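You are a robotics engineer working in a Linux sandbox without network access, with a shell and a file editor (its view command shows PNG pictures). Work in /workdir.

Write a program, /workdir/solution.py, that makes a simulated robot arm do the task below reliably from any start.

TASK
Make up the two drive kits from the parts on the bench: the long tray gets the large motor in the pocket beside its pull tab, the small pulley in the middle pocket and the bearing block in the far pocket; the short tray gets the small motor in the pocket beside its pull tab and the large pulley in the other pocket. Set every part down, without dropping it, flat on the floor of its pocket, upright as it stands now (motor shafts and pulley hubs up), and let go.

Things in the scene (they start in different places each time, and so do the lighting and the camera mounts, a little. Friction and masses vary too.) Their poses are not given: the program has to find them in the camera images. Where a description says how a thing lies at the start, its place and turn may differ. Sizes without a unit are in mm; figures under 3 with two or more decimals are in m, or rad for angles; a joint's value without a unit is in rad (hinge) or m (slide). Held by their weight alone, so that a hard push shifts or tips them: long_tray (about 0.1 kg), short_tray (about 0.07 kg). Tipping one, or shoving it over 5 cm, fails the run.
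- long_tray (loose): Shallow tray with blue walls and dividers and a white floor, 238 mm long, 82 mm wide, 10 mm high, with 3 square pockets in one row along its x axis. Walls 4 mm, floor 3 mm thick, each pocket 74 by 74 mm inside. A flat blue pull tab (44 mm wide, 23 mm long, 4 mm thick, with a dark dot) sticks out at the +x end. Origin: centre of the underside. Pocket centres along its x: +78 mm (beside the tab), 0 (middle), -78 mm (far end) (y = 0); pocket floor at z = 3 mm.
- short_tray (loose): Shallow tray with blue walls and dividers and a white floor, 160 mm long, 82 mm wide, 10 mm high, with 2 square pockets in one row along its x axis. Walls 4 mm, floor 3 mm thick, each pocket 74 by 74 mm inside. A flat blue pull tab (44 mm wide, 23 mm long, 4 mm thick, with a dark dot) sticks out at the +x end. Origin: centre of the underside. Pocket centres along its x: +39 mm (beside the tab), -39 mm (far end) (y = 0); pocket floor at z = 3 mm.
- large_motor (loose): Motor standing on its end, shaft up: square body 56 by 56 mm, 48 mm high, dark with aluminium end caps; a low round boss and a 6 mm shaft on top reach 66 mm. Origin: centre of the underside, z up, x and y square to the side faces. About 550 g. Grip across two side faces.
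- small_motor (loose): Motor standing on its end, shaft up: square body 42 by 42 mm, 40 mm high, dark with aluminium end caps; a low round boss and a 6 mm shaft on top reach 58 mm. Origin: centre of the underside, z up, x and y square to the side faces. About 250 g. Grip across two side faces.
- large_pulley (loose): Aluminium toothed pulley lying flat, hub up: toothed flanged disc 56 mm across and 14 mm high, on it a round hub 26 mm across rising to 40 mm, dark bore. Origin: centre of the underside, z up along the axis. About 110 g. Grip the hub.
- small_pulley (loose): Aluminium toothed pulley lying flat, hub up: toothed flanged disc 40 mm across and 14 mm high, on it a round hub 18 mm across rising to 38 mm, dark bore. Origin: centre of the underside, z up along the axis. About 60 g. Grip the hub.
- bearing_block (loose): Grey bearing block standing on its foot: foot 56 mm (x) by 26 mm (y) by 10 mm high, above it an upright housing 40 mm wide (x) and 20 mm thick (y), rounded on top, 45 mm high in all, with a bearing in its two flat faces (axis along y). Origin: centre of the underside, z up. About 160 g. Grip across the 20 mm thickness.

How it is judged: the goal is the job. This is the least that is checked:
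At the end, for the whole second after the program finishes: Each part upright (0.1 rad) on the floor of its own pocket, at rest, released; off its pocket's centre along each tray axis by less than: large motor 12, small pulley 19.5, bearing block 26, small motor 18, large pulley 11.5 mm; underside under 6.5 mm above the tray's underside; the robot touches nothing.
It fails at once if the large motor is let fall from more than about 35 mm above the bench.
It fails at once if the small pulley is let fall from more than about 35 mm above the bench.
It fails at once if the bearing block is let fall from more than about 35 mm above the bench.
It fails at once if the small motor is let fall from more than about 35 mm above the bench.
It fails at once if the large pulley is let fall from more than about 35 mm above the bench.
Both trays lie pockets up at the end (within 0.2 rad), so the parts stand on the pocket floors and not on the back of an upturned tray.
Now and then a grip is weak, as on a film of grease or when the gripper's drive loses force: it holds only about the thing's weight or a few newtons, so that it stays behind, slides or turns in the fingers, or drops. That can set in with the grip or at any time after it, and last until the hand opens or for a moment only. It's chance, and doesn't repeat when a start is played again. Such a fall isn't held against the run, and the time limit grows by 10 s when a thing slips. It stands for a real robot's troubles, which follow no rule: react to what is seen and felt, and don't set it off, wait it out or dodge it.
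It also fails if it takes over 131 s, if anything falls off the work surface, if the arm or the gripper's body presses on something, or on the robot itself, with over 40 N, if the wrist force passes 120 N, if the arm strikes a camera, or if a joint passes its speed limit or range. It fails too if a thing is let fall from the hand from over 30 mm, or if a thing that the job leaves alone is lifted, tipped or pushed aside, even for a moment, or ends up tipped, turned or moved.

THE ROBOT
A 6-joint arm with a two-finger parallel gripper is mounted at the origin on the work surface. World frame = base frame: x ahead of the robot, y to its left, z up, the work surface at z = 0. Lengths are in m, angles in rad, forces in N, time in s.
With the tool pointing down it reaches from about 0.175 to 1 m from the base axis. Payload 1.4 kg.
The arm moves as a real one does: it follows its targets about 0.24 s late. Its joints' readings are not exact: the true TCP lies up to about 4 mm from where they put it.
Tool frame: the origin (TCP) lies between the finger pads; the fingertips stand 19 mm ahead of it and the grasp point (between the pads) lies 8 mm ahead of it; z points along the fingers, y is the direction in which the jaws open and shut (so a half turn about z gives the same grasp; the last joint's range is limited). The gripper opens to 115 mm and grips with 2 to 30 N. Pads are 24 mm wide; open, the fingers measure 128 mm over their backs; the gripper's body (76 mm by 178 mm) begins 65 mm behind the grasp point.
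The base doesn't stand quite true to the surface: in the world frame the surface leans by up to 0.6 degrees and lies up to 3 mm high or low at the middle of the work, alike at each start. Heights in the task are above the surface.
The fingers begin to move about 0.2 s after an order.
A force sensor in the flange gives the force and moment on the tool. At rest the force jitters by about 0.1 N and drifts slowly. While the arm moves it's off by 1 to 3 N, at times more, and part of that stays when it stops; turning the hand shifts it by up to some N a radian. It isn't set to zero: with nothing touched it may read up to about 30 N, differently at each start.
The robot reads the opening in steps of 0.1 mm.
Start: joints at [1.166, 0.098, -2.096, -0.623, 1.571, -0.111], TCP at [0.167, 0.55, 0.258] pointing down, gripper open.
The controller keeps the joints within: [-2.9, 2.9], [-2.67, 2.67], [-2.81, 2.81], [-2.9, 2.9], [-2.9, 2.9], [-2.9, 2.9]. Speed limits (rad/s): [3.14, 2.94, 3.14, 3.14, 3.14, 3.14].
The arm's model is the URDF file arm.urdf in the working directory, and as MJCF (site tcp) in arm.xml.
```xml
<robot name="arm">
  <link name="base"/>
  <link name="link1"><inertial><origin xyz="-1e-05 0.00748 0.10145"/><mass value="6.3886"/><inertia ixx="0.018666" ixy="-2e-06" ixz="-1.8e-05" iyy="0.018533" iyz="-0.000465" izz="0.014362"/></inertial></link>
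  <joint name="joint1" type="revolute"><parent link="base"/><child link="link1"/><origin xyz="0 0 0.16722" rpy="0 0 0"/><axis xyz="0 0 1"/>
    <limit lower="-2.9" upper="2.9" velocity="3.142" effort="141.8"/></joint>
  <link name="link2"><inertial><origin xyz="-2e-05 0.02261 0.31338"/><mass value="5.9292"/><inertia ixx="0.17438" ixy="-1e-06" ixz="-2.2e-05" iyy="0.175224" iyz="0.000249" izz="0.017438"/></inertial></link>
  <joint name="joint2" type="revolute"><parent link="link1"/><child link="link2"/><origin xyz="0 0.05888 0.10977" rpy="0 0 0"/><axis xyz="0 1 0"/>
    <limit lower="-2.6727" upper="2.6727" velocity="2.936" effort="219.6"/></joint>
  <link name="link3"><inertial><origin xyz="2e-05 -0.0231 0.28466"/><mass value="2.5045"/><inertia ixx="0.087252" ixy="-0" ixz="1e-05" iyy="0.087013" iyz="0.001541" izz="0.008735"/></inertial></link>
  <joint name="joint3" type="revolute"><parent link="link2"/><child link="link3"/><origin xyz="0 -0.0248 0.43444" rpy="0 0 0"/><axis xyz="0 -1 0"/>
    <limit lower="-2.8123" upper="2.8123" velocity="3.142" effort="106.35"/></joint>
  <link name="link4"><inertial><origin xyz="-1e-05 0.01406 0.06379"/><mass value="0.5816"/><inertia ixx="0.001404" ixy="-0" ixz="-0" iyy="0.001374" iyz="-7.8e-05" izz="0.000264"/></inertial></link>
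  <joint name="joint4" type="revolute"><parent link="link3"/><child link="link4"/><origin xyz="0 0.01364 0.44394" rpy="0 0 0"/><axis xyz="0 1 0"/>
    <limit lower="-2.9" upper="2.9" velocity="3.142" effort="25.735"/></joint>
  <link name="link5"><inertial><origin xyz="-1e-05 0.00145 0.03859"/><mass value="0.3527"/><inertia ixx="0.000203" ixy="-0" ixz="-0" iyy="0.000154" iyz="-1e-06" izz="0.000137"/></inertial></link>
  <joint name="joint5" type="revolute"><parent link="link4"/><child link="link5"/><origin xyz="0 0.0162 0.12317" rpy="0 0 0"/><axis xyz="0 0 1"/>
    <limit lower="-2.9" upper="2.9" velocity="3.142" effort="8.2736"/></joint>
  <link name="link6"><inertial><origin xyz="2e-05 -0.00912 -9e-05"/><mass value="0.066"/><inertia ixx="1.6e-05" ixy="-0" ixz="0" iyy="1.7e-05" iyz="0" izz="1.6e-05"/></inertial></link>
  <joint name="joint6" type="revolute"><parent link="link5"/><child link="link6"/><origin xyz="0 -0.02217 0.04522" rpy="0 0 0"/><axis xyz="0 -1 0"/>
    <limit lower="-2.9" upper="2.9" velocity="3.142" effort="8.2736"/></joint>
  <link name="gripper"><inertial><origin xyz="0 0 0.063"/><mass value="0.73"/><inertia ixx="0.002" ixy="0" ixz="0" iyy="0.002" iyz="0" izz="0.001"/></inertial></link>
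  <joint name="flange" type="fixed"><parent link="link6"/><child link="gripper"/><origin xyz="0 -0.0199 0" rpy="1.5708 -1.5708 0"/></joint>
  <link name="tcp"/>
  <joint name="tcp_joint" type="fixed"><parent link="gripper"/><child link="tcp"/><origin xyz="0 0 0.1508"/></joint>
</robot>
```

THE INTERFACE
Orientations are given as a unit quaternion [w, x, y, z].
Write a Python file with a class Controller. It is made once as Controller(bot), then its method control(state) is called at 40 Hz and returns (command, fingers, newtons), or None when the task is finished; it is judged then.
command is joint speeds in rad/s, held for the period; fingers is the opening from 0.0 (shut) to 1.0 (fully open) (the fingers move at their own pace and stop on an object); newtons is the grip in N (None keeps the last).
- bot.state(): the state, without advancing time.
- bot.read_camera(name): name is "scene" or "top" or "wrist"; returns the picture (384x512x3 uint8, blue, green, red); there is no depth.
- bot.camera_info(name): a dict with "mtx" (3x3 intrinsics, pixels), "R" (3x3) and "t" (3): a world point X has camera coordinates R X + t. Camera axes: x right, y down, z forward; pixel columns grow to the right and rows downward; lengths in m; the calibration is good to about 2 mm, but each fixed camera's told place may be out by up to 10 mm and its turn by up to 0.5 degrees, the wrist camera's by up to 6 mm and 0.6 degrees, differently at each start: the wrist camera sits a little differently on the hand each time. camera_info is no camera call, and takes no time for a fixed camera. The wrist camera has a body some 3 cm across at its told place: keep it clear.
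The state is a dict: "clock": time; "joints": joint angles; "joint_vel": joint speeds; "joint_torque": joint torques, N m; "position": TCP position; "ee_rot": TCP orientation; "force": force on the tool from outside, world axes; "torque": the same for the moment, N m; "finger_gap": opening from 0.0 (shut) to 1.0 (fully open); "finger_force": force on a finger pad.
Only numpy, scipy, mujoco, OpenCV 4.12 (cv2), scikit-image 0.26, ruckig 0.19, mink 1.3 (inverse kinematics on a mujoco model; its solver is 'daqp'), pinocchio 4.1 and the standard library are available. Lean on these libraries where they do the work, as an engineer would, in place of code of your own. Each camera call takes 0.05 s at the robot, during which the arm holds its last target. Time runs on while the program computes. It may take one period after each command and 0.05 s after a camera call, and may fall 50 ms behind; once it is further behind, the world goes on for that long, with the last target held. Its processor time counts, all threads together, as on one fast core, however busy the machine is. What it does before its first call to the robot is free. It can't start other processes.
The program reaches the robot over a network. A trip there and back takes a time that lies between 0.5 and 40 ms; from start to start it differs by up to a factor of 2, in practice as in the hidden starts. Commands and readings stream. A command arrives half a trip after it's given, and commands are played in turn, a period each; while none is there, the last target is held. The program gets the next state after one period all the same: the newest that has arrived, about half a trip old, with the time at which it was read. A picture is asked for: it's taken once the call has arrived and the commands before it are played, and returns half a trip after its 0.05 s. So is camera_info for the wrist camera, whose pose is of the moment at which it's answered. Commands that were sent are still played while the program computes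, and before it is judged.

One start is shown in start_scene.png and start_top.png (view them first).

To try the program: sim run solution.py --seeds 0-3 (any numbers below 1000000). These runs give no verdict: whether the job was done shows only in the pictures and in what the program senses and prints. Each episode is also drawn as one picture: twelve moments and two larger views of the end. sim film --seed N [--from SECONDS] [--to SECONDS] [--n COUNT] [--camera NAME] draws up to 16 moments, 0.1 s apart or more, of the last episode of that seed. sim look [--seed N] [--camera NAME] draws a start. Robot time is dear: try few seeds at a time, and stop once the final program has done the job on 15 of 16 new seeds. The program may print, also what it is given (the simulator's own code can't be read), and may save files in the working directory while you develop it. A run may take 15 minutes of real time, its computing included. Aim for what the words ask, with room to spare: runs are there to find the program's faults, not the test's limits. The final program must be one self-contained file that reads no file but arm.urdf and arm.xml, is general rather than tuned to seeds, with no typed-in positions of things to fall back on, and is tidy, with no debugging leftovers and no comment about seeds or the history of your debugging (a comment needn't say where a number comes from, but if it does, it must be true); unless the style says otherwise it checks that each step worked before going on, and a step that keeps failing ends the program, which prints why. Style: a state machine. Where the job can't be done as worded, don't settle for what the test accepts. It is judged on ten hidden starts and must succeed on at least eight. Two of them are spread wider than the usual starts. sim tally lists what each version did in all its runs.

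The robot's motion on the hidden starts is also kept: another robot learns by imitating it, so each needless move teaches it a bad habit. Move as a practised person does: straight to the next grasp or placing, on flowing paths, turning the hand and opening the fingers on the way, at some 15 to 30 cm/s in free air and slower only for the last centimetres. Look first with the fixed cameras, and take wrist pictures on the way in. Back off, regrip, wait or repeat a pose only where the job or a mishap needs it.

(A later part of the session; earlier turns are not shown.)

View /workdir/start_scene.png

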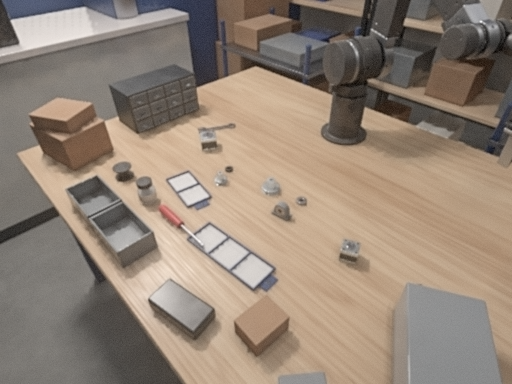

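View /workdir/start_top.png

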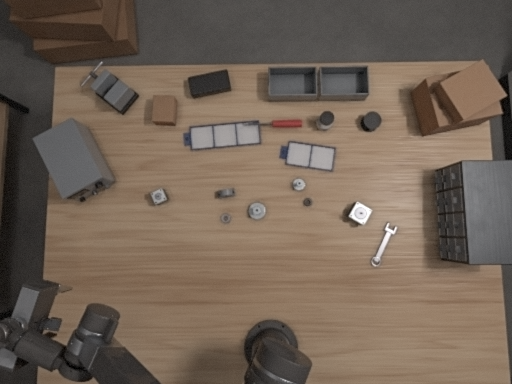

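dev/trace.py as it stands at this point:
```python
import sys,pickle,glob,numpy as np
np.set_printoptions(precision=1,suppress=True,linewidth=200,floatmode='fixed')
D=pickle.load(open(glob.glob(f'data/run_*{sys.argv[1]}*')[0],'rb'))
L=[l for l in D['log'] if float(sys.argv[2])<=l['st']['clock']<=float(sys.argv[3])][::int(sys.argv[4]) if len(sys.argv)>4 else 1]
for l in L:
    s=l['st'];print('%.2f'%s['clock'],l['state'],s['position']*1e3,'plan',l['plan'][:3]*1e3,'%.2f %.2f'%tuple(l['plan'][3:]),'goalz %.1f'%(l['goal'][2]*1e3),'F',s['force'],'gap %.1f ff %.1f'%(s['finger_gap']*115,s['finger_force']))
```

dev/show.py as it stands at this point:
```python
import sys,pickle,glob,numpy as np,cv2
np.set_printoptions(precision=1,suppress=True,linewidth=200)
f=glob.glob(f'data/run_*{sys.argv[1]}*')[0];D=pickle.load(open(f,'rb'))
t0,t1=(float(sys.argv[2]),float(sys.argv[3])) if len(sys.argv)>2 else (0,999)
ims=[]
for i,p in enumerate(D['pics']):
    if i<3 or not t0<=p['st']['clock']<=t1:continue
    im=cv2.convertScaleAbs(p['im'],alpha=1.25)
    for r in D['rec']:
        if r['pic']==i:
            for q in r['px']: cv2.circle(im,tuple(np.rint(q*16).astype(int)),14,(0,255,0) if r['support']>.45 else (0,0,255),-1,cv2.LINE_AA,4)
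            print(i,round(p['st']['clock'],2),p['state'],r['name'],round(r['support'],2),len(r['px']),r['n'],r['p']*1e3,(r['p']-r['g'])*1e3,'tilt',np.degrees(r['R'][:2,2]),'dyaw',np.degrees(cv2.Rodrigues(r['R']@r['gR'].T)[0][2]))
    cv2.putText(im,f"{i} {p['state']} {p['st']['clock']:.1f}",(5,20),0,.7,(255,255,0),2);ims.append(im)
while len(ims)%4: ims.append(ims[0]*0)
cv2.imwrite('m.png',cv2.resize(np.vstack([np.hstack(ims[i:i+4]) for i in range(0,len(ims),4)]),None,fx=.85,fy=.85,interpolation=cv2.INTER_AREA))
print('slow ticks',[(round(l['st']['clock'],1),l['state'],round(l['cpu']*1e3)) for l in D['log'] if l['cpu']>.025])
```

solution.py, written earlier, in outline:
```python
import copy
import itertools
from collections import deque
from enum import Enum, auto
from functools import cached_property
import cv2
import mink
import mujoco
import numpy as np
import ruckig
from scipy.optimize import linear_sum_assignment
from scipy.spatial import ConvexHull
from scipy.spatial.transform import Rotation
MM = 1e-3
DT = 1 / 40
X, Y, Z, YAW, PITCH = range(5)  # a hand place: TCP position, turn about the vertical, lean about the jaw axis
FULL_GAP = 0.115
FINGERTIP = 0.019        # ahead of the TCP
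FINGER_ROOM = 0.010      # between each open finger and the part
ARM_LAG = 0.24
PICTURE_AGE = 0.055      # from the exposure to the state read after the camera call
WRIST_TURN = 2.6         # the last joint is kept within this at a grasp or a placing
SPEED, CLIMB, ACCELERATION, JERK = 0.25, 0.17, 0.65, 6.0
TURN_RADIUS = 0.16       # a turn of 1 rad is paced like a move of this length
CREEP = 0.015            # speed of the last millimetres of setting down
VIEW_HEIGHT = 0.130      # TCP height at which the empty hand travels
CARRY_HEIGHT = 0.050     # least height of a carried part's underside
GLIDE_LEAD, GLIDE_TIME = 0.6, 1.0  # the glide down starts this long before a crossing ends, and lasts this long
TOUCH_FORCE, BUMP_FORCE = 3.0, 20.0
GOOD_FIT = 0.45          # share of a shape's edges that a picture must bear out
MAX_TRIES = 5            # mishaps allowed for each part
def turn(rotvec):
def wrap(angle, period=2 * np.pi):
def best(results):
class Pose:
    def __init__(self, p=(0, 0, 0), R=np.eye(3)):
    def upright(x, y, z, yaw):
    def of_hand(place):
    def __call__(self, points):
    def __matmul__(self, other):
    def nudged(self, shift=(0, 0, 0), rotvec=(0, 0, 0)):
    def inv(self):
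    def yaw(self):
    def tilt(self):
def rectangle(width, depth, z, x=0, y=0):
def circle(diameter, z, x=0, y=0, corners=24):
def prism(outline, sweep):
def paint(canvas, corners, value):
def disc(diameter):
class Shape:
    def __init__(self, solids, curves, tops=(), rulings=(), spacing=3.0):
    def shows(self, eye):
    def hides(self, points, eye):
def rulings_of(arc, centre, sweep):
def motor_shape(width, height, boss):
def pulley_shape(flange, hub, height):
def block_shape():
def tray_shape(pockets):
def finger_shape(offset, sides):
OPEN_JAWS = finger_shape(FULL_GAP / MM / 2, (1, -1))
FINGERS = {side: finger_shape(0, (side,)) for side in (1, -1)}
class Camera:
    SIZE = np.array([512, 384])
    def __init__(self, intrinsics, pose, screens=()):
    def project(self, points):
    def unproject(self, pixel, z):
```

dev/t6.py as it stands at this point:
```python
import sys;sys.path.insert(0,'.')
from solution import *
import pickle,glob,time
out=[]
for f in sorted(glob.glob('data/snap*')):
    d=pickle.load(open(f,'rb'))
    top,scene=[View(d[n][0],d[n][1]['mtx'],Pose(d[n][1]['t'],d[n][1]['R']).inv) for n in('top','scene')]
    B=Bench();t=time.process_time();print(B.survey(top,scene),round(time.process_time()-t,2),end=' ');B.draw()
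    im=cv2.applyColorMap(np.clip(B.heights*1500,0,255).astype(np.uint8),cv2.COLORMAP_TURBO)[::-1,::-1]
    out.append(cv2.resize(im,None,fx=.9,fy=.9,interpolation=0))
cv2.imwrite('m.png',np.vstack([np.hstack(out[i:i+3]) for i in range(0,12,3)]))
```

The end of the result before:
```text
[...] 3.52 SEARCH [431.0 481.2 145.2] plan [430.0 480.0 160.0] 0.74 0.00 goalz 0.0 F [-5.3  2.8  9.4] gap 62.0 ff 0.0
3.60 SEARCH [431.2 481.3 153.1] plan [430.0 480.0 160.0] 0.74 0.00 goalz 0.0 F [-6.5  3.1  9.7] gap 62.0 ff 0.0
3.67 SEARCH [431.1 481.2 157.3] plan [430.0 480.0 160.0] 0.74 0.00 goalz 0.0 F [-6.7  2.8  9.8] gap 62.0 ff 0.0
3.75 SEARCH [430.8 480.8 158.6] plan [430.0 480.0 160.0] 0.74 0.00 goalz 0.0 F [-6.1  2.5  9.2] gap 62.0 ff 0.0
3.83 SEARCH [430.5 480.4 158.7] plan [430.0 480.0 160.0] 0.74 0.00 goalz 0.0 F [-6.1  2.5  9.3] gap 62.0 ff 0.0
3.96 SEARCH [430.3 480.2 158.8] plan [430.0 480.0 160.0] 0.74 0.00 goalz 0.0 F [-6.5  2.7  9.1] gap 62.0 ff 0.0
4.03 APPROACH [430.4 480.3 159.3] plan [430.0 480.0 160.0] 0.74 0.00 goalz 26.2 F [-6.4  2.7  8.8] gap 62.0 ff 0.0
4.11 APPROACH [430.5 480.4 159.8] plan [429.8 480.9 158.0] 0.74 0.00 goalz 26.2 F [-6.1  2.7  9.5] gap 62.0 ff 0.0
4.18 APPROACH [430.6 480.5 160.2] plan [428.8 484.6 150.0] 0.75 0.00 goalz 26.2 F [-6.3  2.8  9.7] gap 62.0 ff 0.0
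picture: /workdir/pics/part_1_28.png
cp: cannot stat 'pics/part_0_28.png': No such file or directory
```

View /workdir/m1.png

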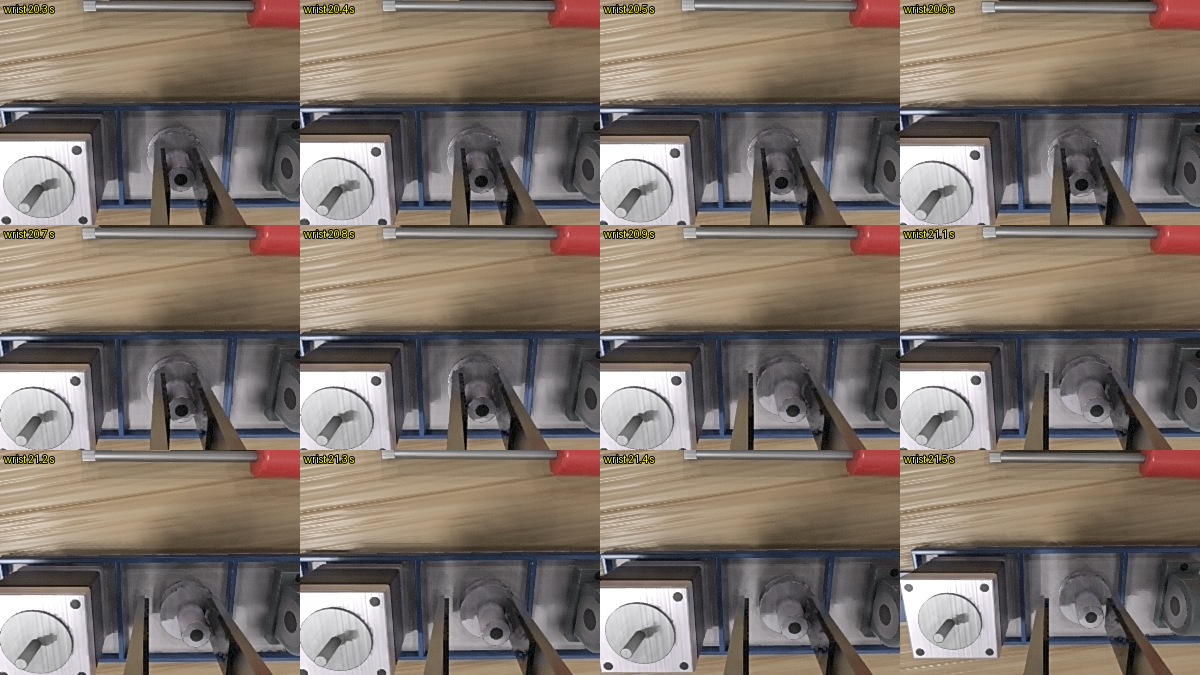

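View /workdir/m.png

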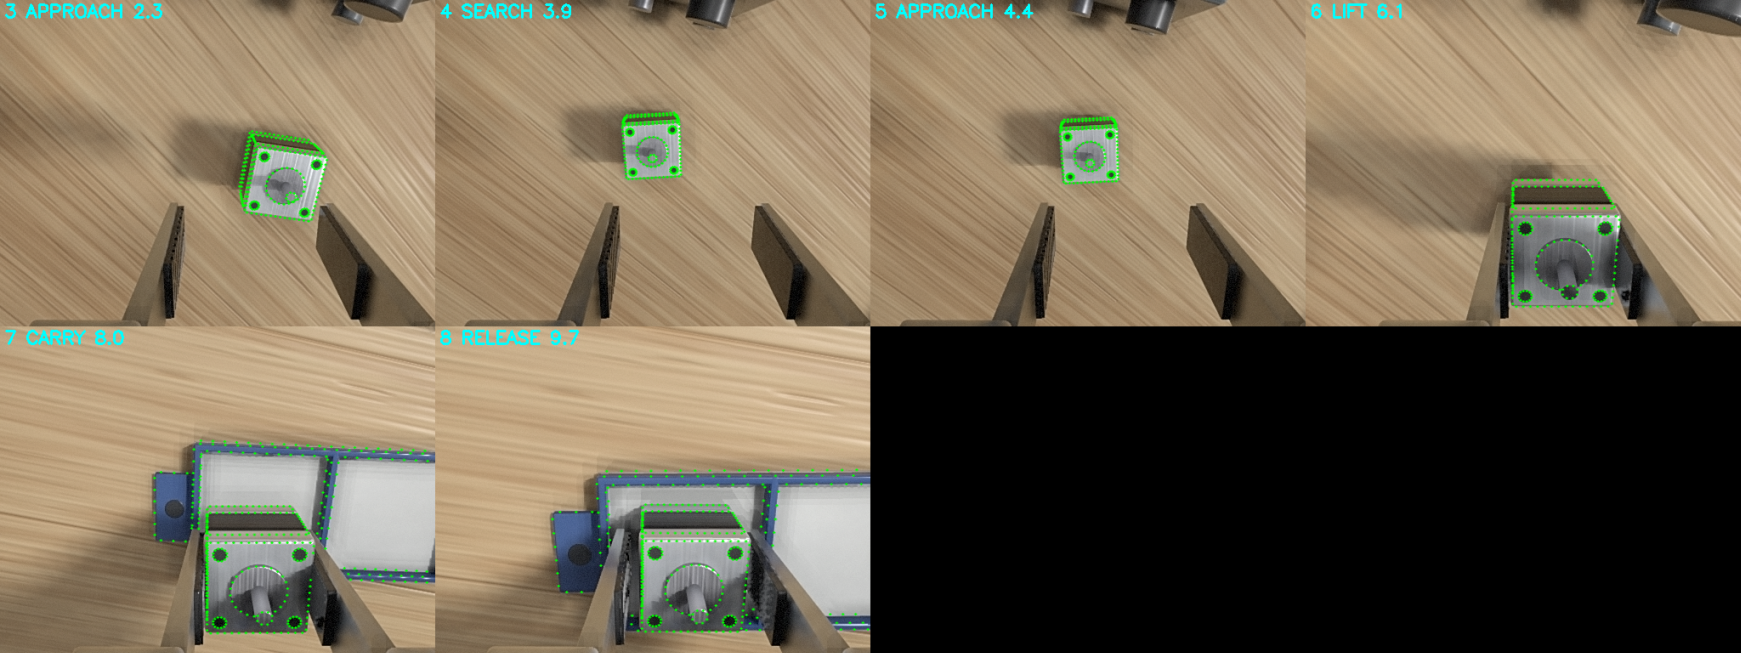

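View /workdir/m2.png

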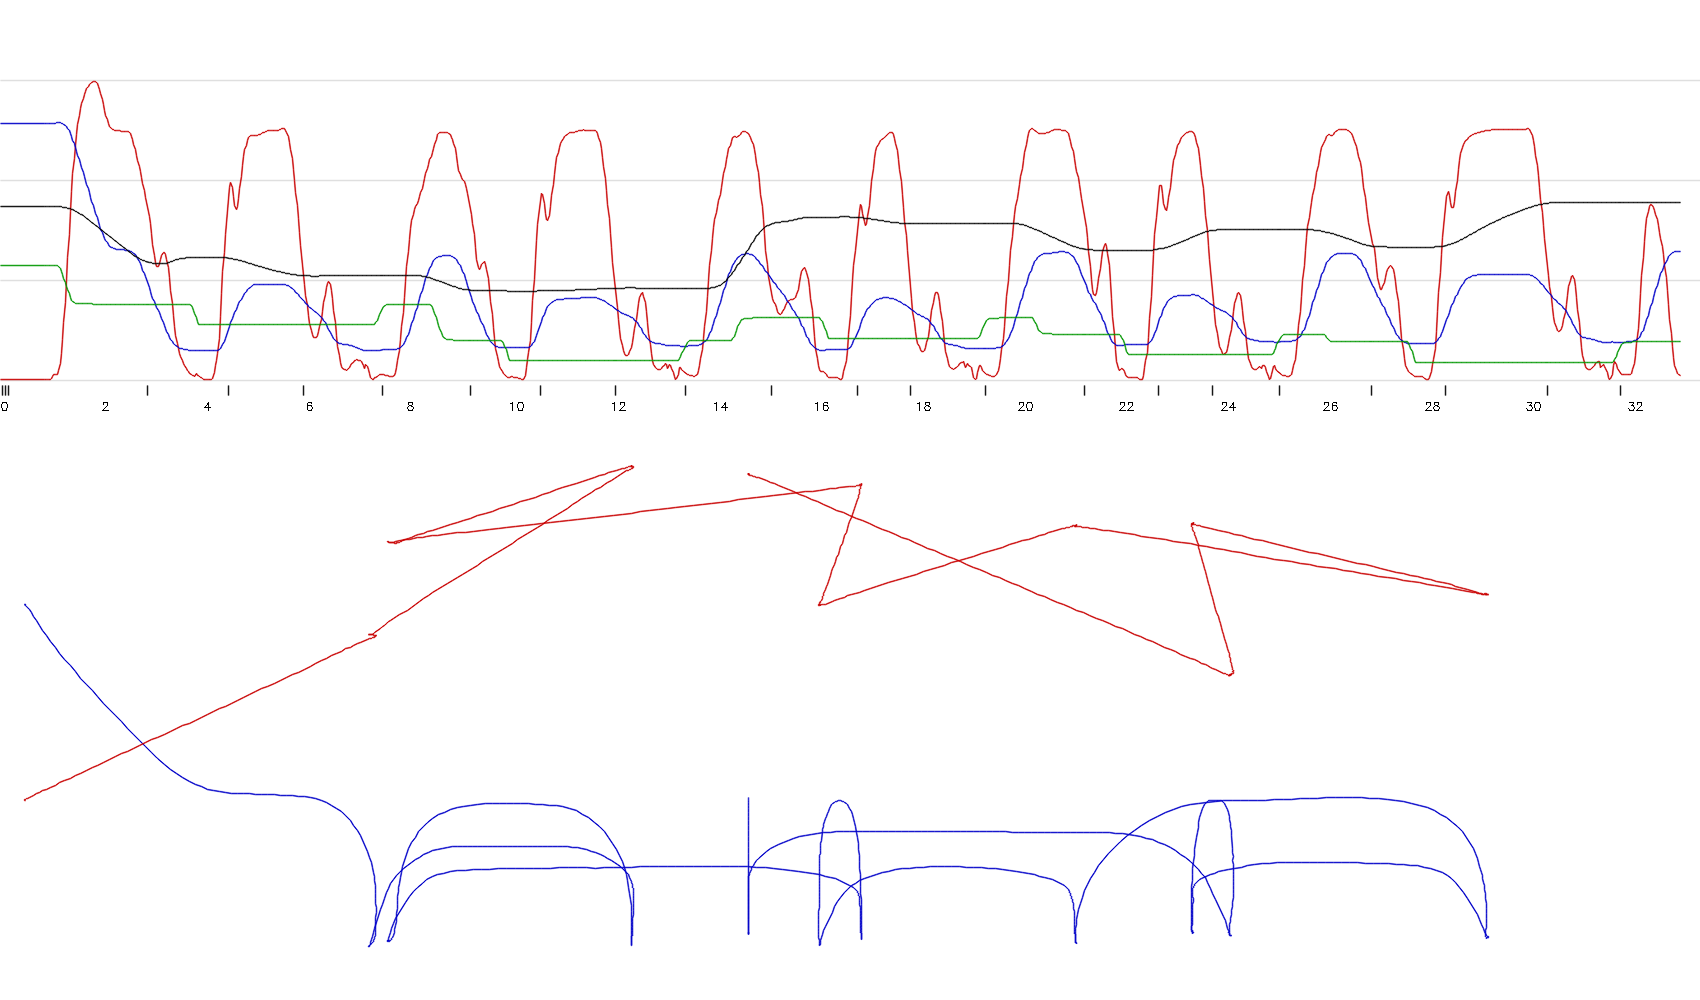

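```bash
cd /workdir; python3 dev/trace.py 16330468 3.6 5.4 3; python3 dev/show.py 16330468 0 6; sim film --seed 32 --from 4.2 --to 4.8 --n 2; cp pics/$(ls -t pics | head -1) m1.png; python3 -c "
import cv2;im=cv2.imread('m1.png');print(im.shape)"; cat > dev/t7.py <<'EOF'
import sys;sys.path.insert(0,'.')
from solution import *
import pickle,glob,time
np.set_printoptions(precision=3,suppress=True,linewidth=200)
d=pickle.load(open(sorted(glob.glob('data/snap*'))[0],'rb'))
out=[];P=[]
for i in range(48):
    top=View(cv2.imread(f'looks/top_{i}.png'),d['top'][1]['mtx'],Pose(d['top'][1]['t'],d['top'][1]['R']).inv)
    scene=Camera(top.K,Pose((5,5,-1)))
    B=Bench();ok=B.find_trays(top);B.find_parts(top,scene)
    im=cv2.imread(f'looks/top_{i}.png')
    for c,p in zip('MpBmPLS',B.parts+B.trays): cv2.putText(im,c,tuple((top.project(p.pose.p)+[8,-4]).astype(int)),0,.45,(0,255,0),1,cv2.LINE_AA)
    out.append(im[90:270,90:450]);P+=[p.pose.p for p in B.parts]
    if not ok:print('tray',i)
P=np.array(P);print(P.min(0),P.max(0),np.sort(P[:,1])[-12:],np.sort(P[:,1])[:12])
cv2.imwrite('m0.png',np.vstack([np.hstack(out[i:i+5]+[out[0]*0]*(5-len(out[i:i+5]))) for i in range(0,48,5)]))
EOF
OMP_NUM_THREADS=1 python3 dev/t7.py
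```

View /workdir/m1.png

View /workdir/m0.png

```text
3.60 GRIP [523.2 481.7 153.8] plan [521.0 473.0 113.2] -0.04 0.00 goalz 46.0 F [1.7 1.2 3.6] gap 40.0 ff 0.0
3.67 GRIP [522.1 477.5 142.1] plan [521.0 473.0 100.4] -0.04 0.00 goalz 46.0 F [-0.2  1.2  4.2] gap 40.0 ff 0.0
3.75 GRIP [521.6 475.2 130.1] plan [521.0 473.0  87.7] -0.04 0.00 goalz 46.0 F [ 0.1 -0.2  4.2] gap 40.0 ff 0.0
3.83 GRIP [521.5 474.1 117.8] plan [521.0 473.0  74.9] -0.04 0.00 goalz 46.0 F [ 0.0 -0.6  5.8] gap 40.0 ff 0.0
3.90 GRIP [521.4 473.6 105.2] plan [521.0 473.0  62.9] -0.04 0.00 goalz 46.0 F [1.4 0.4 5.0] gap 40.0 ff 0.0
3.98 GRIP [521.3 473.3  92.5] plan [521.0 473.0  53.7] -0.04 0.00 goalz 46.0 F [0.1 0.5 5.0] gap 40.0 ff 0.0
4.05 GRIP [521.2 473.1  79.9] plan [521.0 473.0  48.2] -0.04 0.00 goalz 46.0 F [0.0 0.5 4.9] gap 40.0 ff 0.0
4.12 GRIP [520.9 472.7  68.0] plan [521.0 473.0  46.1] -0.04 0.00 goalz 46.0 F [ 0.5 -0.4  5.6] gap 40.0 ff 0.0
4.20 GRIP [520.4 472.4  58.2] plan [521.0 473.0  46.0] -0.04 0.00 goalz 46.0 F [-0.0  0.3  4.4] gap 40.0 ff 0.0
4.28 GRIP [520.4 472.4  52.0] plan [521.0 473.0  46.0] -0.04 0.00 goalz 46.0 F [ 0.7 -0.2  4.1] gap 40.0 ff 0.0
4.35 GRIP [520.9 472.8  49.2] plan [521.0 473.0  46.0] -0.04 0.00 goalz 46.0 F [ 0.8 -0.6  4.2] gap 40.0 ff 0.0
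4.42 GRIP [521.5 473.3  48.6] plan [521.0 473.0  46.0] -0.04 0.00 goalz 46.0 F [ 0.7 -0.1  4.9] gap 40.0 ff 0.0
4.50 GRIP [522.0 473.6  48.7] plan [521.0 473.0  46.0] -0.04 0.00 goalz 46.0 F [0.5 0.1 5.0] gap 33.5 ff 0.0
4.58 GRIP [522.2 473.7  48.6] plan [521.0 473.0  46.0] -0.04 0.00 goalz 46.0 F [0.6 0.2 4.1] gap 22.8 ff 0.0
4.65 LIFT [522.3 473.8  48.5] plan [521.0 473.0  46.0] -0.04 0.00 goalz 51.5 F [-0.7 -0.7  7.7] gap 19.9 ff 24.9
4.72 LIFT [522.5 474.0  48.5] plan [521.0 473.0  47.0] -0.04 0.00 goalz 51.5 F [-0.9 -1.0  9.2] gap 19.9 ff 24.9
4.80 LIFT [522.6 474.1  48.5] plan [521.0 473.0  51.0] -0.04 0.00 goalz 51.5 F [-1.3 -1.0 10.6] gap 19.9 ff 24.9
4.88 LIFT [522.6 474.1  48.5] plan [521.0 473.0  58.7] -0.04 0.00 goalz 51.5 F [-0.9 -1.0 10.2] gap 19.9 ff 24.9
4.95 LIFT [522.1 473.7  48.6] plan [521.0 473.0  69.9] -0.04 0.00 goalz 51.5 F [ 1.2 -0.0  2.1] gap 19.9 ff 24.9
5.03 LIFT [521.0 472.9  50.4] plan [521.0 473.0  82.5] -0.04 0.00 goalz 51.5 F [ 0.7 -0.3  1.6] gap 19.9 ff 24.9
5.10 LIFT [520.7 472.6  56.7] plan [521.0 473.0  95.3] -0.04 0.00 goalz 51.5 F [-0.2 -0.1  1.4] gap 19.9 ff 24.9
5.23 LIFT [521.6 473.3  77.0] plan [521.2 472.0 106.9] -0.04 0.00 goalz 51.5 F [-0.5  0.6  2.1] gap 19.9 ff 24.9
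5.31 CARRY [522.4 473.9  89.2] plan [522.2 468.1 115.5] -0.04 0.00 goalz 51.5 F [0.9 0.1 3.4] gap 19.9 ff 24.9
5.38 CARRY [522.5 473.8  98.5] plan [524.2 460.6 119.4] -0.05 0.00 goalz 51.5 F [0.8 0.2 1.8] gap 19.9 ff 24.9
3 3.02 APPROACH bearing block 0.53 188 5 [521. 473.  -1.] [ -4.4 -21.   -1. ] tilt [0.  0.1] dyaw [-2.5]
4 5.21 LIFT bearing block 0.72 104 1 [-1.7  0.5 53.2] [-0.2  0.5  3.6] tilt [ 0.3 -0. ] dyaw [-0.]
slow ticks [(0.0, 'SURVEY', 899), (27.1, 'RELEASE', 25), (31.3, 'CARRY', 30)]
picture: /workdir/pics/part_2_32.png
(450, 1200, 3)
Traceback (most recent call last):
  File "/workdir/dev/t7.py", line 10, in <module>
    B=Bench();ok=B.find_trays(top);B.find_parts(top,scene)
                                   ~~~~~~~~~~~~^^^^^^^^^^^
  File "/workdir/solution.py", line 524, in find_parts
    on_trays = self.covered(top, [t.pose(face) for t in self.trays for face in t.shape.tops])
                                  ~~~~~~^^^^^^
TypeError: 'NoneType' object is not callable
```

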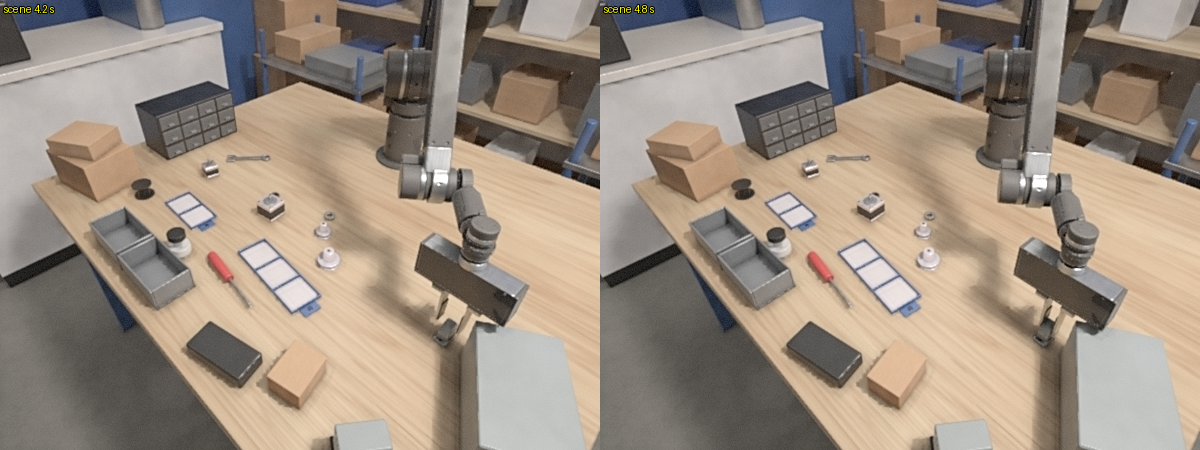

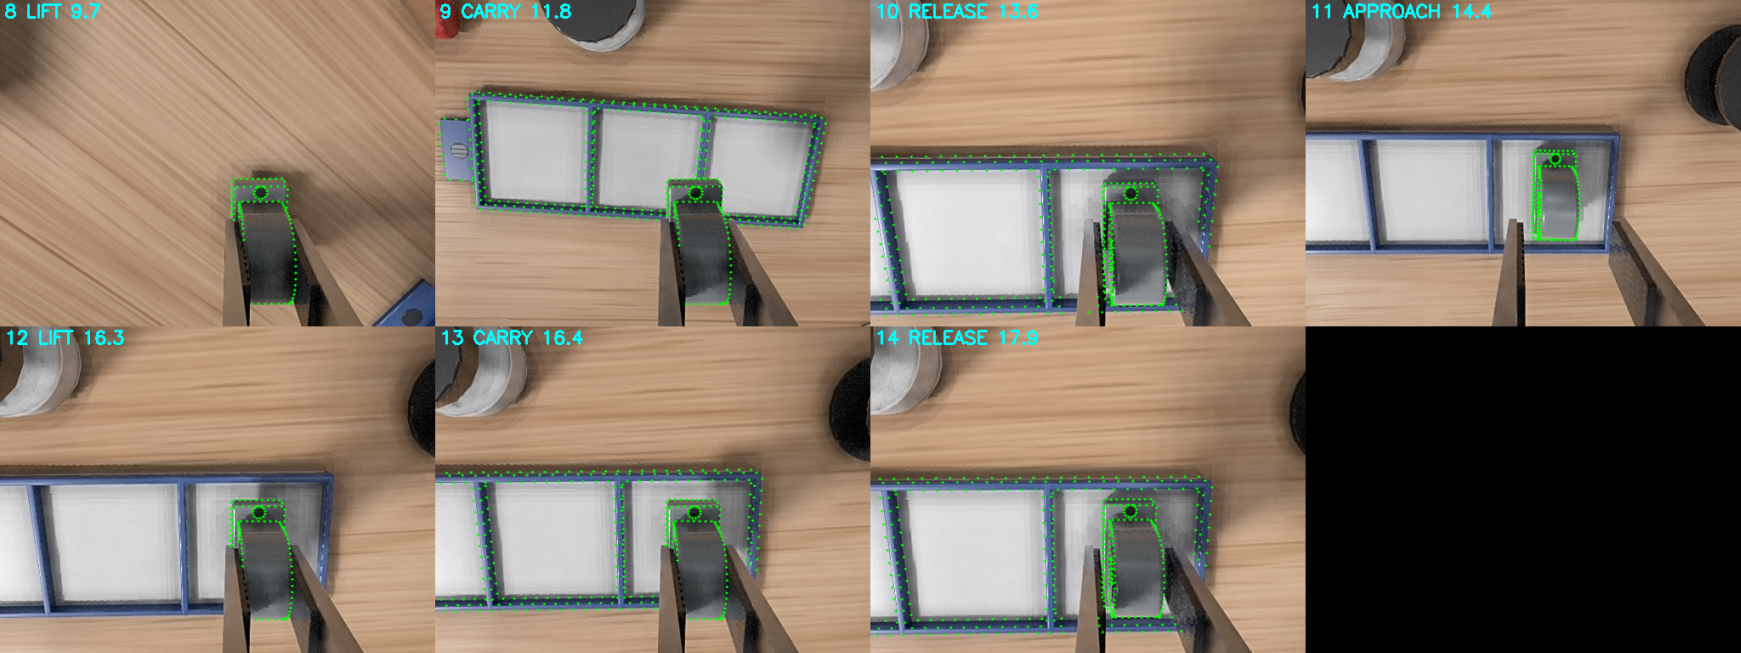

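```bash
cd /workdir; cat > dev/t8.py <<'EOF'
import sys;sys.path.insert(0,'.')
from solution import *
import pickle,glob
d=pickle.load(open(sorted(glob.glob('data/snap*'))[0],'rb'))
for i in range(48):
    top=View(cv2.imread(f'looks/top_{i}.png'),d['top'][1]['mtx'],Pose(d['top'][1]['t'],d['top'][1]['R']).inv)
    b=cv2.GaussianBlur(-top.warmth,(0,0),2)
    print(i,[(round(float(b[tuple(np.rint(top.project(s)).astype(int)[::-1])]),2),*s[:2].round(2).tolist()) for s in Bench.peaks(top,b,.004,-.1,5)])
EOF
python3 dev/t8.py
```

```text
0 [(0.39, 0.61, 0.27), (0.38, 0.66, 0.02), (0.05, 0.3, -0.78), (0.04, 0.35, -0.78), (0.04, 0.38, -0.74)]
1 [(0.34, 0.61, 0.23), (0.33, 0.63, 0.01), (0.09, 0.32, -0.78), (0.08, 0.3, -0.72), (0.08, 0.39, -0.69)]
2 [(0.33, 0.56, 0.03), (0.26, 0.64, 0.29), (0.09, 0.32, -0.64), (0.09, 0.34, -0.73), (0.09, 0.33, -0.74)]
3 [(0.41, 0.66, -0.08), (0.17, 0.64, 0.28), (0.05, 0.33, -0.78), (0.05, 0.3, -0.78), (0.05, 0.31, -0.71)]
4 [(0.32, 0.62, 0.23), (0.3, 0.63, -0.15), (0.05, 0.28, -0.78), (0.05, 0.31, -0.78), (0.04, 0.37, -0.79)]
5 [(0.4, 0.66, -0.0), (0.38, 0.67, 0.24), (0.07, 0.33, -0.78), (0.07, 0.35, -0.78), (0.06, 0.31, -0.76)]
6 [(0.12, 0.51, 0.19), (0.1, 0.66, 0.1), (0.03, 0.37, -0.79), (0.03, 0.54, 0.67), (0.03, 0.58, 0.66)]
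7 [(0.35, 0.55, -0.12), (0.23, 0.63, 0.17), (0.07, 0.32, -0.78), (0.06, 0.47, -0.71), (0.06, 0.46, -0.74)]
8 [(0.31, 0.67, 0.36), (0.26, 0.56, 0.12), (0.05, 0.53, -0.69), (0.05, 0.47, -0.74), (0.05, 0.32, -0.72)]
9 [(0.34, 0.61, 0.09), (0.32, 0.66, 0.34), (0.05, 0.35, -0.78), (0.05, 0.31, -0.75), (0.05, 0.39, -0.75)]
10 [(0.31, 0.61, -0.05), (0.23, 0.68, 0.31), (0.05, 0.31, -0.7), (0.05, 0.35, -0.68), (0.05, 0.32, -0.75)]
11 [(0.32, 0.57, 0.28), (0.3, 0.6, -0.11), (0.06, 0.29, -0.78), (0.05, 0.45, -0.75), (0.05, 0.33, -0.78)]
12 [(0.3, 0.67, -0.07), (0.24, 0.63, 0.33), (0.05, 0.28, -0.78), (0.05, 0.34, -0.67), (0.05, 0.28, -0.73)]
13 [(0.22, 0.65, -0.09), (0.19, 0.68, 0.17), (0.07, 0.34, -0.75), (0.07, 0.31, -0.77), (0.07, 0.38, -0.76)]
14 [(0.3, 0.65, 0.31), (0.21, 0.69, -0.05), (0.05, 0.3, -0.75), (0.05, 0.29, -0.71), (0.05, 0.33, -0.71)]
15 [(0.13, 0.66, 0.18), (0.12, 0.55, -0.01), (0.03, 0.42, -0.76), (0.03, 0.33, -0.78), (0.03, 0.37, -0.75)]
16 [(0.35, 0.63, 0.23), (0.35, 0.65, -0.1), (0.05, 0.68, -0.19), (0.04, 0.64, -0.19), (0.04, 0.63, -0.27)]
17 [(0.21, 0.5, -0.16), (0.18, 0.66, 0.16), (0.06, 0.31, -0.78), (0.06, 0.35, -0.76), (0.05, 0.41, -0.75)]
18 [(0.31, 0.65, -0.0), (0.29, 0.62, 0.38), (0.07, 0.29, -0.74), (0.07, 0.38, -0.79), (0.07, 0.31, -0.77)]
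19 [(0.29, 0.63, -0.14), (0.16, 0.66, 0.32), (0.04, 0.28, -0.74), (0.04, 0.3, -0.75), (0.04, 0.3, -0.72)]
20 [(0.33, 0.53, 0.04), (0.29, 0.65, 0.21), (0.05, 0.57, 0.66), (0.04, 0.33, -0.75), (0.04, 0.34, -0.71)]
21 [(0.26, 0.58, -0.09), (0.1, 0.67, 0.18), (0.06, 0.3, -0.72), (0.06, 0.28, -0.75), (0.06, 0.31, -0.76)]
22 [(0.3, 0.58, 0.0), (0.15, 0.66, 0.34), (0.07, 0.38, -0.77), (0.07, 0.33, -0.71), (0.07, 0.29, -0.76)]
23 [(0.31, 0.62, 0.29), (0.14, 0.67, -0.11), (0.07, 0.31, -0.69), (0.07, 0.32, -0.75), (0.07, 0.29, -0.65)]
24 [(0.38, 0.58, -0.03), (0.18, 0.54, 0.28), (0.07, 0.35, -0.76), (0.07, 0.33, -0.78), (0.07, 0.42, -0.77)]
25 [(0.15, 0.6, -0.02), (0.13, 0.62, 0.19), (0.05, 0.43, -0.74), (0.05, 0.42, -0.77), (0.05, 0.47, -0.72)]
26 [(0.24, 0.62, 0.33), (0.23, 0.66, -0.15), (0.06, 0.31, -0.78), (0.06, 0.28, -0.78), (0.05, 0.38, -0.75)]
27 [(0.29, 0.62, 0.24), (0.25, 0.67, -0.02), (0.06, 0.29, -0.76), (0.06, 0.34, -0.78), (0.06, 0.35, -0.72)]
28 [(0.28, 0.49, -0.11), (0.26, 0.6, 0.19), (0.06, 0.34, -0.78), (0.05, 0.29, -0.74), (0.04, 0.26, -0.78)]
29 [(0.32, 0.62, -0.05), (0.24, 0.55, 0.2), (0.04, 0.33, -0.71), (0.03, 0.33, -0.78), (0.03, 0.38, -0.79)]
30 [(0.21, 0.64, 0.14), (0.2, 0.46, 0.33), (0.02, 0.47, 0.72), (0.02, 0.54, 0.65), (0.01, 0.38, -0.76)]
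31 [(0.36, 0.64, 0.34), (0.33, 0.63, -0.13), (0.07, 0.28, -0.74), (0.06, 0.27, -0.71), (0.06, 0.3, -0.73)]
32 [(0.37, 0.69, -0.14), (0.29, 0.67, 0.27), (0.07, 0.36, -0.78), (0.06, 0.34, -0.7), (0.06, 0.37, -0.74)]
33 [(0.37, 0.49, -0.01), (0.35, 0.7, 0.32), (0.05, 0.29, -0.78), (0.04, 0.33, -0.78), (0.04, 0.3, -0.73)]
34 [(0.11, 0.61, -0.09), (0.1, 0.72, 0.21), (0.02, 0.37, -0.76), (0.02, 0.34, -0.75), (0.02, 0.45, -0.75)]
35 [(0.14, 0.47, 0.19), (0.13, 0.61, -0.05), (0.06, 0.36, -0.78), (0.06, 0.33, -0.78), (0.05, 0.41, -0.75)]
36 [(0.22, 0.7, 0.19), (0.19, 0.64, -0.09), (0.06, 0.3, -0.74), (0.06, 0.38, -0.72), (0.06, 0.33, -0.74)]
37 [(0.32, 0.68, -0.01), (0.31, 0.56, 0.19), (0.06, 0.42, -0.69), (0.06, 0.41, -0.76), (0.06, 0.51, -0.68)]
38 [(0.26, 0.67, 0.35), (0.22, 0.59, -0.06), (0.05, 0.38, -0.78), (0.05, 0.42, -0.76), (0.05, 0.53, 0.7)]
39 [(0.25, 0.62, 0.23), (0.18, 0.65, -0.06), (0.03, 0.5, 0.72), (0.03, 0.55, 0.65), (0.03, 0.31, -0.73)]
40 [(0.2, 0.57, 0.29), (0.18, 0.48, -0.04), (0.03, 0.38, -0.79), (0.02, 0.31, -0.78), (0.02, 0.5, 0.7)]
41 [(0.09, 0.63, -0.06), (0.03, 0.58, 0.65), (0.03, 0.55, 0.68), (0.02, 0.34, -0.76), (0.02, 0.36, -0.78)]
42 [(0.12, 0.64, 0.23), (0.11, 0.67, -0.09), (0.06, 0.35, -0.74), (0.05, 0.4, -0.74), (0.05, 0.44, -0.71)]
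43 [(0.37, 0.71, 0.23), (0.37, 0.55, -0.04), (0.06, 0.29, -0.7), (0.06, 0.35, -0.78), (0.06, 0.31, -0.76)]
44 [(0.38, 0.67, -0.05), (0.26, 0.45, 0.31), (0.07, 0.37, -0.75), (0.07, 0.31, -0.66), (0.07, 0.3, -0.78)]
45 [(0.34, 0.65, 0.06), (0.33, 0.58, 0.34), (0.04, 0.31, -0.75), (0.04, 0.35, -0.74), (0.04, 0.38, -0.7)]
46 [(0.34, 0.51, 0.3), (0.33, 0.69, -0.04), (0.08, 0.72, -0.2), (0.07, 0.67, -0.2), (0.05, 0.67, -0.13)]
47 [(0.28, 0.58, 0.01), (0.23, 0.5, 0.31), (0.06, 0.33, -0.78), (0.05, 0.41, -0.73), (0.05, 0.36, -0.68)]
```

```bash
cd /workdir; cat > dev/t9.py <<'EOF'
import sys;sys.path.insert(0,'.')
from solution import *
o=[]
for i in (41,34,21,6):
    im=cv2.imread(f'looks/top_{i}.png');top=View(im,np.eye(3),Pose())
    g=lambda a:cv2.cvtColor(np.clip(a*255,0,255).astype(np.uint8),cv2.COLOR_GRAY2BGR)
    o.append(np.hstack([x[50:240,120:400] for x in(im,g(top.greyness),g(.5+(top.light-top.bench_level(top.light))))]))
cv2.imwrite('m.png',cv2.resize(np.vstack(o),None,fx=2,fy=2,interpolation=cv2.INTER_CUBIC))
EOF
python3 dev/t9.py
```

View /workdir/m.png

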